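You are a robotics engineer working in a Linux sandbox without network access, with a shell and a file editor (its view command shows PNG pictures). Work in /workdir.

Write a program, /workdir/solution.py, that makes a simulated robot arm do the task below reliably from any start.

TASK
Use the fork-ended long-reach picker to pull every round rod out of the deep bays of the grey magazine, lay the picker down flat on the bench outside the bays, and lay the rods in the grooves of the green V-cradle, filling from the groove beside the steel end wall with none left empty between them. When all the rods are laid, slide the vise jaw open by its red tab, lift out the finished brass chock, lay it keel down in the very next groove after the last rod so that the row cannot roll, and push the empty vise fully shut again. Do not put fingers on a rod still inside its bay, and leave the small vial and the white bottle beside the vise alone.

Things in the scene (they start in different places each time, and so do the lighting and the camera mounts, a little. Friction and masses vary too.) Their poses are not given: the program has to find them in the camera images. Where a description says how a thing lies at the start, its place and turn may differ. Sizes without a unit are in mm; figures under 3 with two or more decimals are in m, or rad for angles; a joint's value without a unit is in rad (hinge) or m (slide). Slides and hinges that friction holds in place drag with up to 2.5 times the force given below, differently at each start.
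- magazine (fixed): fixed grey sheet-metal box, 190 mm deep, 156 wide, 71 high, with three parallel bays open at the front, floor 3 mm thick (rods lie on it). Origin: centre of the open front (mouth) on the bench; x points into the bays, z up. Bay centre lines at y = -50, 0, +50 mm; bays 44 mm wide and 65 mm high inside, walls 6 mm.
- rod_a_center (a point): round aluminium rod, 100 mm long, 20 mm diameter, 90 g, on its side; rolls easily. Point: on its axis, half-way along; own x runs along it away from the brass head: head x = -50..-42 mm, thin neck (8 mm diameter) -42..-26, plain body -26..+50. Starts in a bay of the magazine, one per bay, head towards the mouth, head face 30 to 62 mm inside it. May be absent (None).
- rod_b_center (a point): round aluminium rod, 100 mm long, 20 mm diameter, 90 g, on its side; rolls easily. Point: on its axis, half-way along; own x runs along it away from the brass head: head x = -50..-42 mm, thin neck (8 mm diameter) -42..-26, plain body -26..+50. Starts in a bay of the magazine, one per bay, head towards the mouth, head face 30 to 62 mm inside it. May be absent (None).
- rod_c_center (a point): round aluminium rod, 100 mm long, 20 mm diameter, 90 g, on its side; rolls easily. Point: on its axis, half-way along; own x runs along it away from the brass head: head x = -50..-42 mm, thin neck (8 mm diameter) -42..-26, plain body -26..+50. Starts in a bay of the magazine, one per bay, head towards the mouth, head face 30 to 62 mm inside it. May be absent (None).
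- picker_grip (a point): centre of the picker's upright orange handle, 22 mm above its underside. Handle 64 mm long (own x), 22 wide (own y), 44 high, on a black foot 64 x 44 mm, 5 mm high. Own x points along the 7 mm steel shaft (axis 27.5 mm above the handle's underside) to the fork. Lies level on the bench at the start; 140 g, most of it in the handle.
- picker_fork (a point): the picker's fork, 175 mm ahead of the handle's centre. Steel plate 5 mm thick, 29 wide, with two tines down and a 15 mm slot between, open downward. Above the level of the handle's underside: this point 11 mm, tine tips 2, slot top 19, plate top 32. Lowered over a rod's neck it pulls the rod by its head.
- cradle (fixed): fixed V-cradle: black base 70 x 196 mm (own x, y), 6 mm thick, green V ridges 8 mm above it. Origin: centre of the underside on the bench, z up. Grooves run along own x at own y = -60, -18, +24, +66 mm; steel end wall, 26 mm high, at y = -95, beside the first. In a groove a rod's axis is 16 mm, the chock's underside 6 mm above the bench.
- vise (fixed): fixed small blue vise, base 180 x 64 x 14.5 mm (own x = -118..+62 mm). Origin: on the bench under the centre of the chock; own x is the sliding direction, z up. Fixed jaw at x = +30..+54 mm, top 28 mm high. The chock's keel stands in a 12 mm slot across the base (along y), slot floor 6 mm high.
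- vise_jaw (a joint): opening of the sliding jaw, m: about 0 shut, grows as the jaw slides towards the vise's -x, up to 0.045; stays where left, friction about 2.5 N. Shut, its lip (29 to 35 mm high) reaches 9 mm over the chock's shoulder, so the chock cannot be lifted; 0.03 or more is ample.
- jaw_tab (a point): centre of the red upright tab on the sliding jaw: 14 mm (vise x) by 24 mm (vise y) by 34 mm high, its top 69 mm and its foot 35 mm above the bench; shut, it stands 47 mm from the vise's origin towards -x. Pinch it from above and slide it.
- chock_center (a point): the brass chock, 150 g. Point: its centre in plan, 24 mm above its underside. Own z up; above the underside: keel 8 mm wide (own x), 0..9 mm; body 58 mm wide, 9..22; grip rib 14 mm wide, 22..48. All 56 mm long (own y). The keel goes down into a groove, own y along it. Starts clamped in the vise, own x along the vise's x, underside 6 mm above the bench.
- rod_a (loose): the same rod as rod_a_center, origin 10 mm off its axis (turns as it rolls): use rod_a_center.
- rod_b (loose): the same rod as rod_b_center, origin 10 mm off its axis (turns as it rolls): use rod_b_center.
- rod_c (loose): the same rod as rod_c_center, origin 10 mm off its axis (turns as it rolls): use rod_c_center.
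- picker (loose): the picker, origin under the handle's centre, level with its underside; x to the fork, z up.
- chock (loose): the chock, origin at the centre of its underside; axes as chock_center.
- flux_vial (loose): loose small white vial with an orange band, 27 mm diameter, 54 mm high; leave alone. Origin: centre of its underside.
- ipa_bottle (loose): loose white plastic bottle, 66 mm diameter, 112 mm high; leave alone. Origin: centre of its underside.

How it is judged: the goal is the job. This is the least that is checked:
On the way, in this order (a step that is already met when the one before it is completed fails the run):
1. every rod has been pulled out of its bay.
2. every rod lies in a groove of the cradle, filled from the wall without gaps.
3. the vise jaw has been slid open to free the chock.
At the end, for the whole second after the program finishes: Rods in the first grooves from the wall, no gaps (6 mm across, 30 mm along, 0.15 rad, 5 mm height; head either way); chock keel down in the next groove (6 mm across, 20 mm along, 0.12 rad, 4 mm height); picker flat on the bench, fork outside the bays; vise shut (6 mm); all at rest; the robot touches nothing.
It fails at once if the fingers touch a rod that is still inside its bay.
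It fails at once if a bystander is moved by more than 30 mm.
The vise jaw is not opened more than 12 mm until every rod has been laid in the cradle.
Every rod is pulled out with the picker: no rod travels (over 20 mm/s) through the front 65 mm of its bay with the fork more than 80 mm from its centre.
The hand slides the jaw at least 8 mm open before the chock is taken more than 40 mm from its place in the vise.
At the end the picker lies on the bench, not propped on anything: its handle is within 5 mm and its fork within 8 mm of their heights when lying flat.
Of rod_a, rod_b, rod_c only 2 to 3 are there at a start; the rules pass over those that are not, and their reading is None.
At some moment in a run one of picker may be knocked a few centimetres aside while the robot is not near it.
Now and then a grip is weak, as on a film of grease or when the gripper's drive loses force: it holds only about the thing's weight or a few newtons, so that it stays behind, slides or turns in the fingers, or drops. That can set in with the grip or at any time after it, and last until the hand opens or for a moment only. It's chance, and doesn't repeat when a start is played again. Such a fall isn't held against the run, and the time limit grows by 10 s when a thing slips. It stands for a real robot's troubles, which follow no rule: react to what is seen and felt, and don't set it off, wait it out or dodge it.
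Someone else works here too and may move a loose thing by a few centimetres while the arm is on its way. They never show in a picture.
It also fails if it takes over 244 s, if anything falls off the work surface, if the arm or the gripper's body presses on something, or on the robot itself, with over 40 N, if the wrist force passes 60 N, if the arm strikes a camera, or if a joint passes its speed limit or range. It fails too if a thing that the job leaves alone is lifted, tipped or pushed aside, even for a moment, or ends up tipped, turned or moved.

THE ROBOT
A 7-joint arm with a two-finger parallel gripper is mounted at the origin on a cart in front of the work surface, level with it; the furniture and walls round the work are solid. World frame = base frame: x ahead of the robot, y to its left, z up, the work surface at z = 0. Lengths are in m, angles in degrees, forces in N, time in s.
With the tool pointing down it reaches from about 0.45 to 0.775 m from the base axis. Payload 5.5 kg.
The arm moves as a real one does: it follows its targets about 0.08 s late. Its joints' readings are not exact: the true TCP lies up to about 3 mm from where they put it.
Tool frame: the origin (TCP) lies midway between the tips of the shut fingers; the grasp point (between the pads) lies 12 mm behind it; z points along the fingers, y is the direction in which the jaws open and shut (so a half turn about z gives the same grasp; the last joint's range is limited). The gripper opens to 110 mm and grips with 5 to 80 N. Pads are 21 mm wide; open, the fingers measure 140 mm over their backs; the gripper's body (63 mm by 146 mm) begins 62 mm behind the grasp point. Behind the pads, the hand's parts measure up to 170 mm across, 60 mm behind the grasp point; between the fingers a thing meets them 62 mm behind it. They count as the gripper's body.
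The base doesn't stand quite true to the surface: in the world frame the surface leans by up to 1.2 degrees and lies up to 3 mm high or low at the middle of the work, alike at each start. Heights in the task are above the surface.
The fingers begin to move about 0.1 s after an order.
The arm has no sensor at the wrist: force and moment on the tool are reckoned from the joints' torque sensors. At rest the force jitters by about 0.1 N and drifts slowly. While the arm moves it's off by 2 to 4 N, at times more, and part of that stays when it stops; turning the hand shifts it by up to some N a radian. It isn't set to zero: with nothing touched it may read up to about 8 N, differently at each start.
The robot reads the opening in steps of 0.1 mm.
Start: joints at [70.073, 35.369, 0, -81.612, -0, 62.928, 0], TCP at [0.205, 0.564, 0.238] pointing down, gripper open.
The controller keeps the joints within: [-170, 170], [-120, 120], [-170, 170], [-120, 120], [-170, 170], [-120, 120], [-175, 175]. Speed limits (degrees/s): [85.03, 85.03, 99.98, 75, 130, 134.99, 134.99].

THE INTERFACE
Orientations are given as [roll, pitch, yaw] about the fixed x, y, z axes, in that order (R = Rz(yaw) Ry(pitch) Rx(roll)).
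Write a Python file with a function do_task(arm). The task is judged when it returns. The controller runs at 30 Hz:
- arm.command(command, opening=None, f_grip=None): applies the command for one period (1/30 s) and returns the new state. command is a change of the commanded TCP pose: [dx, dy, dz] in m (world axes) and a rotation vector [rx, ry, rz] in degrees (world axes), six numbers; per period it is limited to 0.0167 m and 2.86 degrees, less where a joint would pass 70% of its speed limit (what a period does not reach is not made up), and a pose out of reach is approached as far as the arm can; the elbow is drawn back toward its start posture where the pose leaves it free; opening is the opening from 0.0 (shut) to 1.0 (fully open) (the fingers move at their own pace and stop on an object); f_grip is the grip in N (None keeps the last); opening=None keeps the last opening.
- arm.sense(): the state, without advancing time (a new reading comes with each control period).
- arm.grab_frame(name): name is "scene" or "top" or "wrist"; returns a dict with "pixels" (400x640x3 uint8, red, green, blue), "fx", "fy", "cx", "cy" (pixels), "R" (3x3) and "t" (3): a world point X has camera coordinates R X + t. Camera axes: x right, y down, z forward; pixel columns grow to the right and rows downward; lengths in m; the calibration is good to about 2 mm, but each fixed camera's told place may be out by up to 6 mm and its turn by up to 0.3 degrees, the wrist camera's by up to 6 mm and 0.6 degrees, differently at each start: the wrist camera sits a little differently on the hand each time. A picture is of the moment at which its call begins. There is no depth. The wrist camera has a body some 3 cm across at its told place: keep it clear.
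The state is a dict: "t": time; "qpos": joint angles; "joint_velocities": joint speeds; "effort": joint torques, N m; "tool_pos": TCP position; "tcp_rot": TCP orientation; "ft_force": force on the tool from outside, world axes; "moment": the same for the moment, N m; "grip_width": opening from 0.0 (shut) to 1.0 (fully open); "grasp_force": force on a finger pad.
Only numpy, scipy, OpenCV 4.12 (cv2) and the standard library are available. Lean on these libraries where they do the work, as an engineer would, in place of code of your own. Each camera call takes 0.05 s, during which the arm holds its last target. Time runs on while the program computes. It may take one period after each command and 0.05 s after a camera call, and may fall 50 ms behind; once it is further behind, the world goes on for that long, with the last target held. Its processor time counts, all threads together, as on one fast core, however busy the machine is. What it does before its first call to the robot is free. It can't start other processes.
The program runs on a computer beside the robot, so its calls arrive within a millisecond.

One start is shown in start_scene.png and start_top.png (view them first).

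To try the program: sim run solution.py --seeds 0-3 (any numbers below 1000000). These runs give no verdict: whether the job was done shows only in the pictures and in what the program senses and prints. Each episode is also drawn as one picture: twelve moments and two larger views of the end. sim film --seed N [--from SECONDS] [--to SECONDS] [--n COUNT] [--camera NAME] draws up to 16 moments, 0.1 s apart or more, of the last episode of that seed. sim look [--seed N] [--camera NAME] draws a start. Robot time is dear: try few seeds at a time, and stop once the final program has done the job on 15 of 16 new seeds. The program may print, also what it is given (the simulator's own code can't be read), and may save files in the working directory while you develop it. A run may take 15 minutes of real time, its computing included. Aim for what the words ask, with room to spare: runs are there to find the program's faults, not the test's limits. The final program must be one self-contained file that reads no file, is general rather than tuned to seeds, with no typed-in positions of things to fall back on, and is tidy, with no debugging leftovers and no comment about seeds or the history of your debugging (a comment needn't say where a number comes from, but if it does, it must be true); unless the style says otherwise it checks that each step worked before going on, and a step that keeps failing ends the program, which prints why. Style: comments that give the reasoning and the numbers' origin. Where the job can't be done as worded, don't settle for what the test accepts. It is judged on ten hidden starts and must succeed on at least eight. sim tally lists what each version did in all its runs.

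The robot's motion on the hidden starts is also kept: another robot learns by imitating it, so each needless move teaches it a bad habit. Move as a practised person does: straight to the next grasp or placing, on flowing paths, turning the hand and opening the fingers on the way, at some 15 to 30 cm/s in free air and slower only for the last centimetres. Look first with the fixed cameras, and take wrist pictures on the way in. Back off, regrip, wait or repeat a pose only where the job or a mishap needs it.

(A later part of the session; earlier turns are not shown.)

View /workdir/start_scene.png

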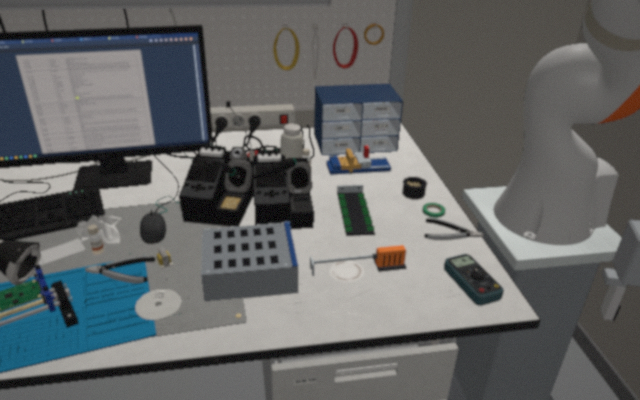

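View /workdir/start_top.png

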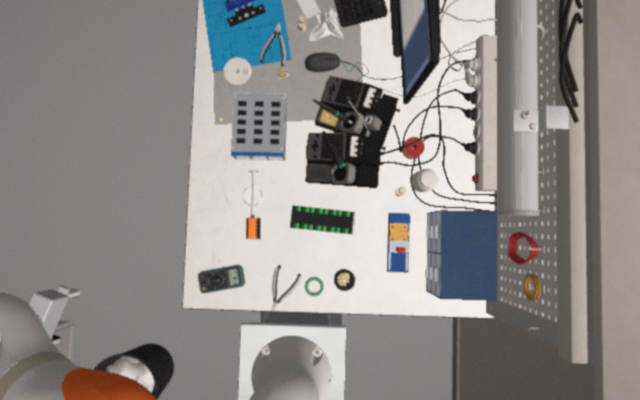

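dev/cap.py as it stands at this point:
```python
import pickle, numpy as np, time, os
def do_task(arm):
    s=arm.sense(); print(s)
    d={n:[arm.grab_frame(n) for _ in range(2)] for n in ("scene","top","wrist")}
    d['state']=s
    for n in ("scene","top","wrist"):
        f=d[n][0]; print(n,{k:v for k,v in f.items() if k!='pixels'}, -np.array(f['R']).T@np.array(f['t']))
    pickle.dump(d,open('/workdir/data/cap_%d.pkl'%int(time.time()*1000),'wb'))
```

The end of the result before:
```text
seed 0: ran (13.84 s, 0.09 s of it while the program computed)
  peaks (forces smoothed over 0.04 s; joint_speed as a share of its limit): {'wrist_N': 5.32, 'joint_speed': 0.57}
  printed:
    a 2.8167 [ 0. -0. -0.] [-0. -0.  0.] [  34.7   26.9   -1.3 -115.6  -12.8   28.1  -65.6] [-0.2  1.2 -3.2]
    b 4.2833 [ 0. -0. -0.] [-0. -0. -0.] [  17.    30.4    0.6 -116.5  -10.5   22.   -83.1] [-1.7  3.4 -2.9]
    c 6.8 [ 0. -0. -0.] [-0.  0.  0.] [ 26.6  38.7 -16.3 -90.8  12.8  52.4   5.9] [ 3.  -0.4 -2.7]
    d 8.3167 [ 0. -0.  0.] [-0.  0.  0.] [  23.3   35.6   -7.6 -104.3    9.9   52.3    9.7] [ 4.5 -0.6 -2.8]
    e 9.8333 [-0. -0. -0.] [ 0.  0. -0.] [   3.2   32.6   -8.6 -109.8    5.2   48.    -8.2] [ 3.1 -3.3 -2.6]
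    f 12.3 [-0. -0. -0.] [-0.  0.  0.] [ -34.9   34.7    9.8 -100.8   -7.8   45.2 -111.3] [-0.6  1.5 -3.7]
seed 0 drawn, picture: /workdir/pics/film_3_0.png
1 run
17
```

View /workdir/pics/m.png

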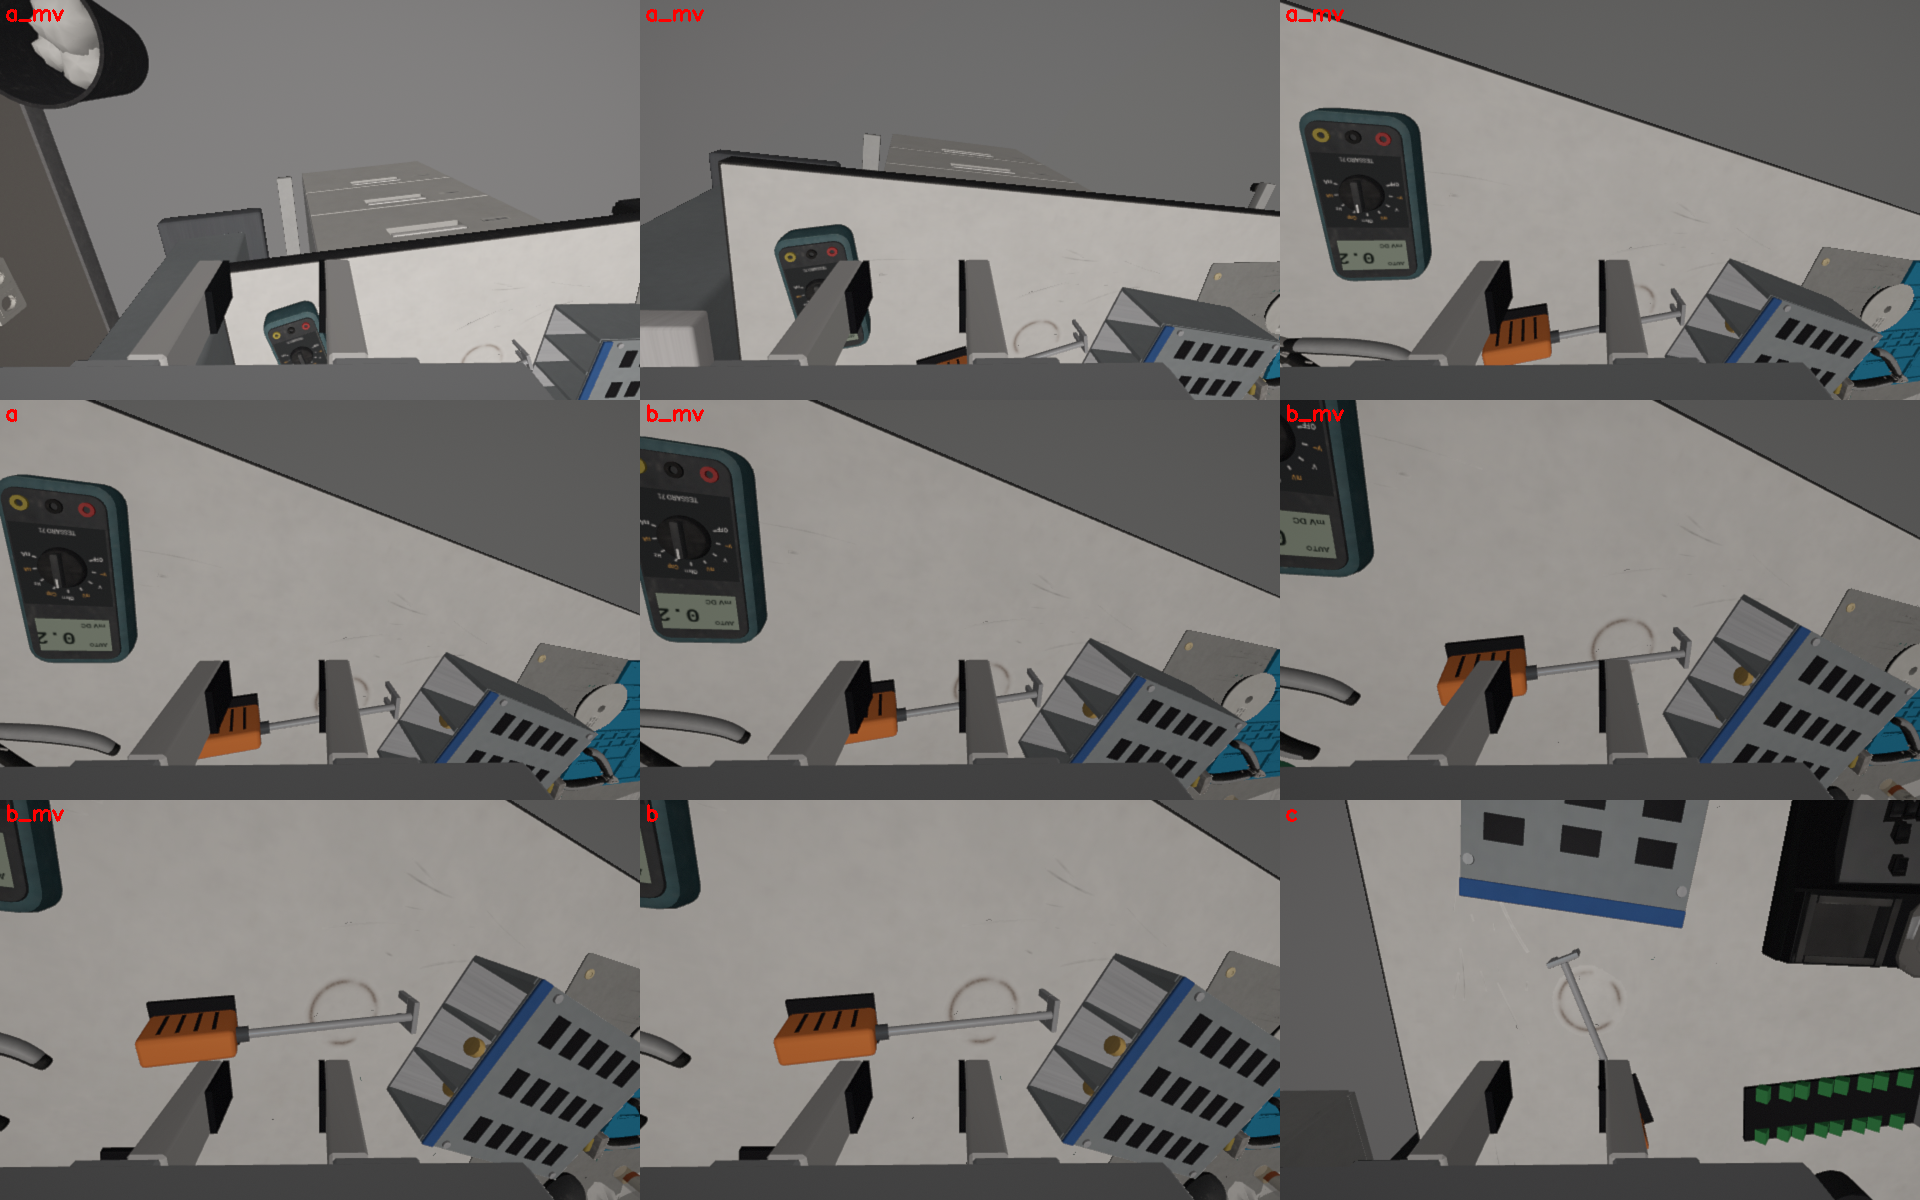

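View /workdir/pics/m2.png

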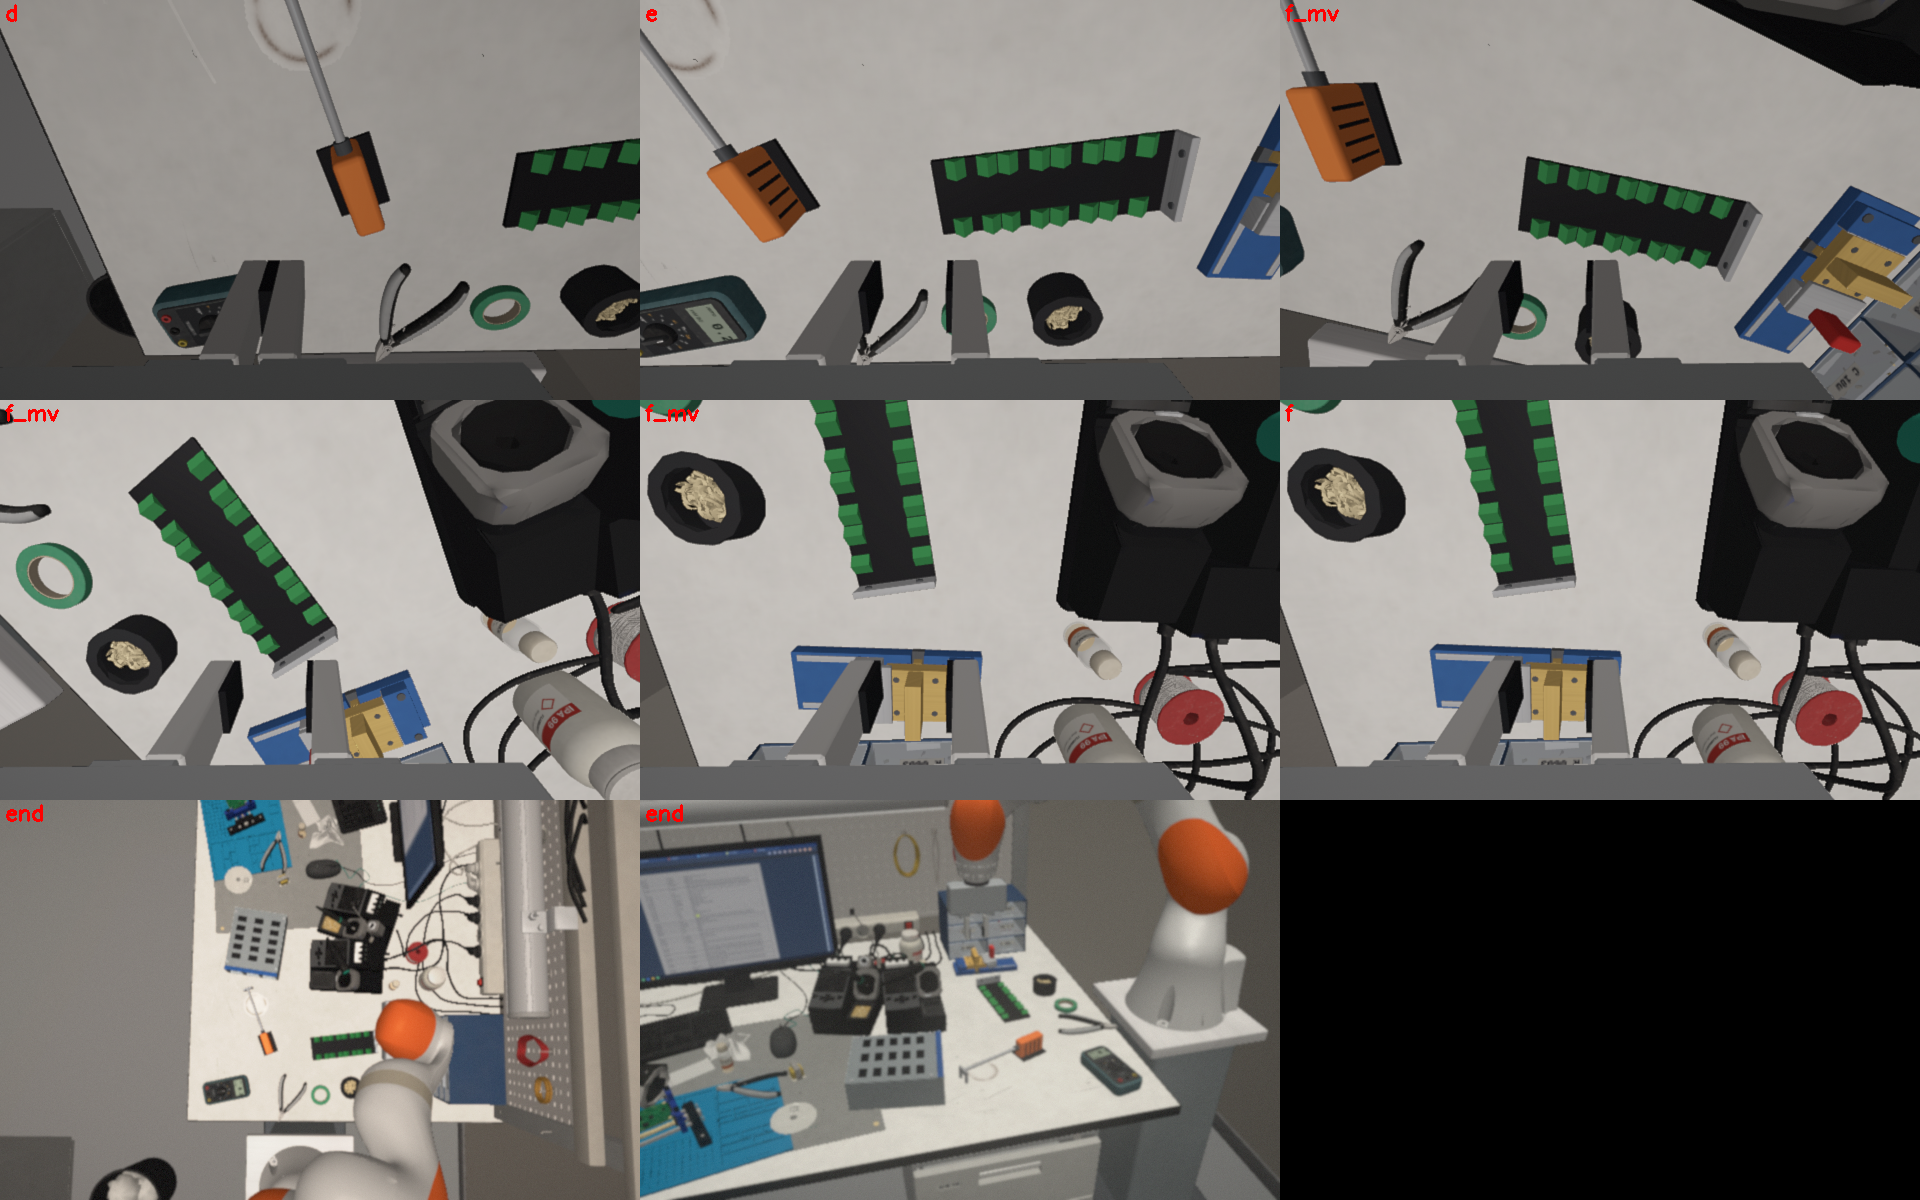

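```bash
cd /workdir; python3 -c "
import cv2,numpy as np,pickle,glob
fr,log=pickle.load(open(sorted(glob.glob('data/fly*'))[0],'rb'))
T={f['tag']:f for f in fr}
def c(im,x0,y0,w,h,k=3): return cv2.resize(im['pixels'][y0:y0+h,x0:x0+w,::-1],None,fx=k,fy=k,interpolation=cv2.INTER_CUBIC)
a=c(T['b'],340,140,300,220);b=c(T['e'],270,90,300,220);d=c(fr[15],340,160,300,220);e=c(T['f'],120,180,300,220)
cv2.imwrite('pics/m.png',np.vstack([np.hstack([a,b]),np.hstack([d,e])]))
from scipy.spatial.transform import Rotation as Ro
for f in fr[2:]:
  if f['name']!='wrist':continue
  s=f['state'];R=Ro.from_euler('xyz',s['tcp_rot'],degrees=True).as_matrix()
  print(f['tag'],np.round(R.T@(-f['R'].T@f['t']-s['tool_pos'])*1000,2),np.round(Ro.from_matrix(R.T@f['R'].T).as_euler('xyz',degrees=True),2),s['grip_width'])
for s,p,r in log[:75:2]: print(round(s['t'],3),np.round((s['tool_pos']-p)*1000,1),np.round(s['ft_force'],1),np.round(s['moment'],2),round(s['grip_width'],3))
"
```

View /workdir/pics/m.png

View /workdir/pics/film_3_0.png

```text
start [ -79.71  -25.02 -136.71] [-18.31  -0.   -89.96] 0.9995022624434389
a_mv [ -79.71  -25.03 -136.7 ] [-18.31  -0.   -89.95] 0.4008054298642534
a_mv [ -79.71  -25.02 -136.7 ] [-18.31  -0.   -89.96] 0.3998009049773756
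a_mv [ -79.71  -25.02 -136.7 ] [-18.31  -0.   -89.96] 0.3998009049773756
a_mv [ -79.71  -25.03 -136.7 ] [-18.31  -0.   -89.96] 0.3998009049773756
a [ -79.7   -25.03 -136.7 ] [-18.31  -0.   -89.96] 0.3998009049773756
b_mv [ -79.71  -25.03 -136.7 ] [-18.31  -0.   -89.96] 0.3998009049773756
b_mv [ -79.71  -25.03 -136.7 ] [-18.31   0.   -89.96] 0.3998009049773756
b_mv [ -79.71  -25.03 -136.7 ] [-18.31  -0.   -89.95] 0.3998009049773756
b [ -79.71  -25.03 -136.7 ] [-18.31  -0.   -89.96] 0.3998009049773756
c [ -79.71  -25.03 -136.7 ] [-18.31  -0.   -89.96] 0.3998009049773756
d [ -79.7   -25.03 -136.69] [-18.32  -0.   -89.96] 0.004018099547511312
e [ -79.71  -25.04 -136.7 ] [-18.31  -0.   -89.95] 0.3003529411764706
f_mv [ -79.72  -25.03 -136.71] [-18.31  -0.   -89.96] 0.3003529411764706
f_mv [ -79.71  -25.03 -136.7 ] [-18.31  -0.   -89.96] 0.3003529411764706
f_mv [ -79.72  -25.03 -136.7 ] [-18.31  -0.   -89.96] 0.3003529411764706
f [ -79.7   -25.03 -136.7 ] [-18.31   0.   -89.95] 0.3003529411764706
0.183 [-0.1  0.2  0.1] [ 1.8  1.4 -1.5] [ 0.26 -0.23  0.09] 1.0
0.25 [-1.   1.6  0.5] [ 1.   1.3 -2.3] [ 0.22 -0.12  0.05] 1.0
0.317 [-2.2  3.2  0.9] [-0.5  0.6 -1.4] [ 0.05  0.09 -0.01] 0.871
0.383 [-3.3  4.9  1.4] [ 0.6  2.4 -1.8] [ 0.38 -0.07  0.1 ] 0.649
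0.45 [-4.3  6.4  1.9] [-0.4  1.5 -2.8] [0.27 0.17 0.02] 0.466
0.517 [-5.2  7.8  2.3] [ 0.1  2.4 -3.2] [0.42 0.1  0.08] 0.416
0.583 [-6.   9.1  2.7] [-1.1  3.2 -3.7] [0.57 0.28 0.1 ] 0.404
0.65 [-6.8 10.3  3.1] [ 0.6  3.2 -0.7] [ 0.48 -0.08  0.14] 0.401
0.767 [-6.2  9.4  2.8] [-2.4  6.  -0.1] [0.75 0.25 0.14] 0.4
0.833 [-8.  12.1  3.6] [-1.4  3.5  0.4] [0.51 0.16 0.1 ] 0.4
0.9 [-8.6 13.1  3.9] [ 0.9  3.1 -3.1] [ 0.59 -0.    0.15] 0.4
0.967 [-9.1 13.8  4.1] [ 0.3  2.8 -3.5] [0.57 0.13 0.16] 0.4
1.033 [-9.4 14.4  4.3] [-0.2  2.7 -1.5] [0.46 0.24 0.12] 0.4
1.1 [-9.7 14.9  4.4] [ 0.3  2.4 -3.1] [0.46 0.21 0.13] 0.4
1.167 [-10.   15.2   4.6] [-0.7  2.6 -2. ] [0.48 0.35 0.12] 0.4
1.283 [-5.9  8.9  2.7] [-1.4  2.3 -1.2] [0.39 0.42 0.09] 0.4
1.35 [-9.6 14.7  4.4] [-2.1  3.4 -2.4] [0.35 0.51 0.04] 0.4
1.417 [-10.2  15.7   4.7] [-1.3  2.8 -3.2] [0.48 0.53 0.13] 0.4
1.483 [-10.2  15.6   4.6] [-0.9  1.2 -3.7] [0.26 0.58 0.05] 0.4
1.55 [-10.   15.3   4.6] [-0.3  2.4 -3.5] [0.47 0.48 0.15] 0.4
1.617 [-9.8 15.   4.5] [ 0.7  0.7 -1.8] [0.16 0.2  0.06] 0.4
1.683 [-9.5 14.6  4.4] [-1.5  0.9 -2.3] [0.21 0.61 0.07] 0.4
1.75 [-9.1 14.   4.2] [-1.2  2.6 -4.9] [0.49 0.8  0.17] 0.4
1.867 [-7.1 10.7  3.2] [-3.5  6.9 -3.1] [0.83 0.93 0.28] 0.4
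1.933 [-8.  12.4  3.7] [-1.2  2.9 -1.8] [0.42 0.62 0.18] 0.4
2.0 [-7.6 11.7  3.5] [-2.3  1.9 -4.9] [0.41 1.04 0.19] 0.4
2.067 [-7.  10.7  3.2] [-2.3  0.1 -5.1] [0.12 1.05 0.05] 0.4
2.133 [-6.3  9.5  2.8] [-0.3  2.  -4.3] [0.4  0.69 0.21] 0.4
2.2 [-5.4  8.2  2.5] [-2.5  2.6 -3.2] [0.5  0.9  0.28] 0.4
2.267 [-4.6  6.8  2.1] [-3.   0.7 -2.6] [0.18 1.02 0.13] 0.4
2.383 [-2.   2.8  0.9] [-2.4  1.4 -4.9] [0.25 1.06 0.15] 0.4
2.45 [-2.3  3.4  1. ] [-1.6  2.3 -2.8] [0.31 0.77 0.17] 0.4
2.517 [-1.4  2.1  0.6] [-0.3 -0.3 -3.7] [0.04 0.68 0.04] 0.4
2.583 [-0.3  0.4  0.2] [ 0.8  0.7 -2.7] [0.19 0.45 0.12] 0.4
2.65 [-0. -0.  0.] [ 0.4  1.1 -3.2] [0.18 0.55 0.11] 0.4
2.717 [-0. -0. -0.] [-0.2  1.5 -3.3] [0.21 0.62 0.12] 0.4
2.783 [ 0. -0. -0.] [-0.1  1.4 -3.4] [0.21 0.63 0.12] 0.4
2.9 [-0.2  0.3  0.1] [-0.2  1.4 -3.1] [0.18 0.62 0.09] 0.4
```

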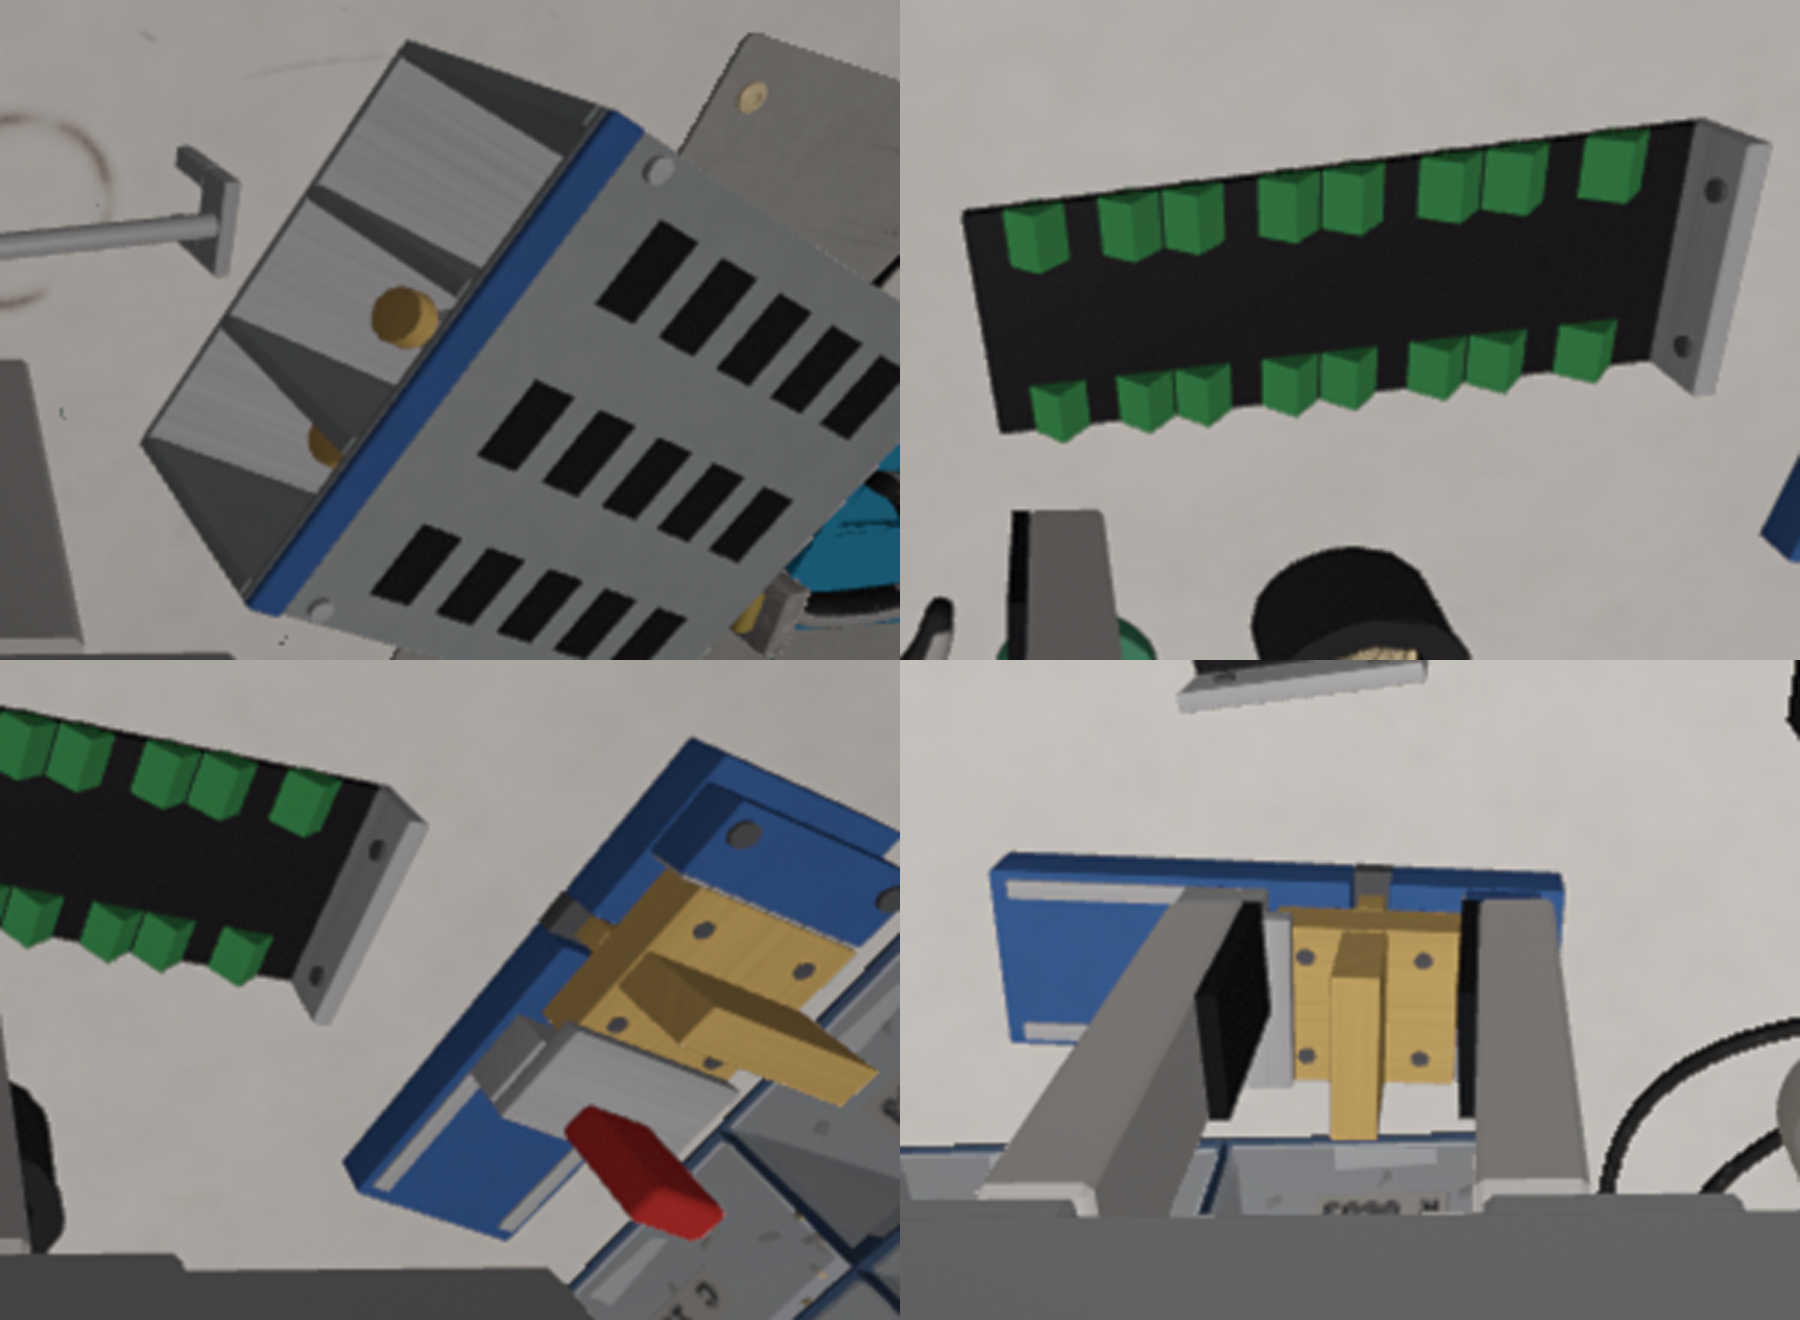

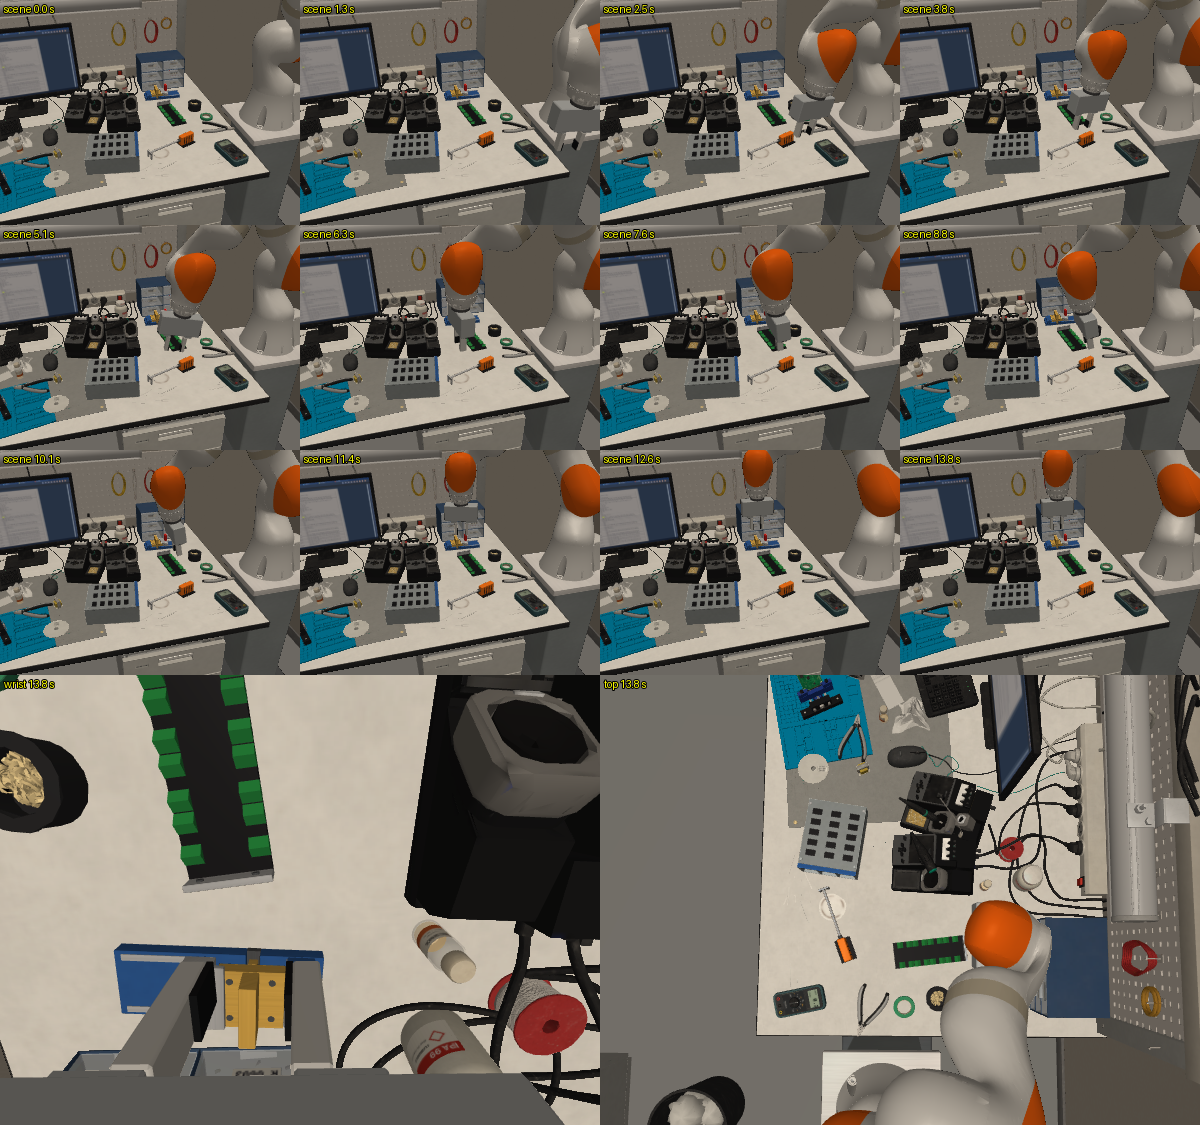

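```bash
cd /workdir; rm data/cap*; cat > dev/cap.py <<'E'
import pickle, time
def do_task(arm):
    d={n:arm.grab_frame(n) for n in ("scene","top","wrist")}
    d['state']=arm.sense()
    pickle.dump(d,open('/workdir/data/cap_%d.pkl'%int(time.time()*1e6),'wb'))
E
sim run dev/cap.py --seeds 10-25 | tail -1; cat > dev/rect.py <<'E'
import cv2,numpy as np,pickle,glob
fr,log=pickle.load(open(sorted(glob.glob('data/fly*'))[0],'rb'))
T={f['tag']:f for f in fr}
def rect(f,c,yaw,z,xr,yr,s=0.0002):
    xs=np.arange(xr[1],xr[0],-s); ys=np.arange(yr[1],yr[0],-s)
    X,Y=np.meshgrid(xs,ys,indexing='ij');a=np.radians(yaw)
    P=np.stack([c[0]+X*np.cos(a)-Y*np.sin(a),c[1]+X*np.sin(a)+Y*np.cos(a),0*X+z],-1)@f['R'].T+f['t']
    im=cv2.remap(f['pixels'],(f['fx']*P[...,0]/P[...,2]+f['cx']).astype('f4'),(f['fy']*P[...,1]/P[...,2]+f['cy']).astype('f4'),cv2.INTER_CUBIC)[...,::-1].copy()
    for x in np.arange(xr[0],xr[1],.02):
        r=int((xr[1]-x)/s);cv2.line(im,(0,r),(2000,r),(0,0,255),1);cv2.putText(im,'%.0f'%(x*1e3),(0,r),0,.5,(0,0,255))
    for y in np.arange(yr[0],yr[1],.02):
        r=int((yr[1]-y)/s);cv2.line(im,(r,0),(r,2000),(0,0,255),1);cv2.putText(im,'%.0f'%(y*1e3),(r,15),0,.5,(0,0,255))
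    return im
a=rect(T['b'],(.61,.16),-9,.071,(-.02,.2),(-.1,.1));b=rect(T['c'],(.61,.16),-9,.071,(-.02,.2),(-.1,.1))
cv2.imwrite('pics/m.png',np.hstack([a,b]))
a=rect(T['e'],(.41,-.06),7,.006,(-.06,.06),(-.12,.12));b=rect(T['e'],(.41,-.06),7,.014,(-.06,.06),(-.12,.12))
c=np.vstack([cv2.resize(T[k]['pixels'][240:380,170:370,::-1],None,fx=4.3,fy=4.3,interpolation=cv2.INTER_CUBIC)[:600] for k in 'bd'])
cv2.imwrite('pics/m2.png',np.hstack([np.vstack([a,b])[:1200],c]))
E
python3 dev/rect.py
```

View /workdir/pics/m.png

View /workdir/pics/m2.png

```text
16 run
```

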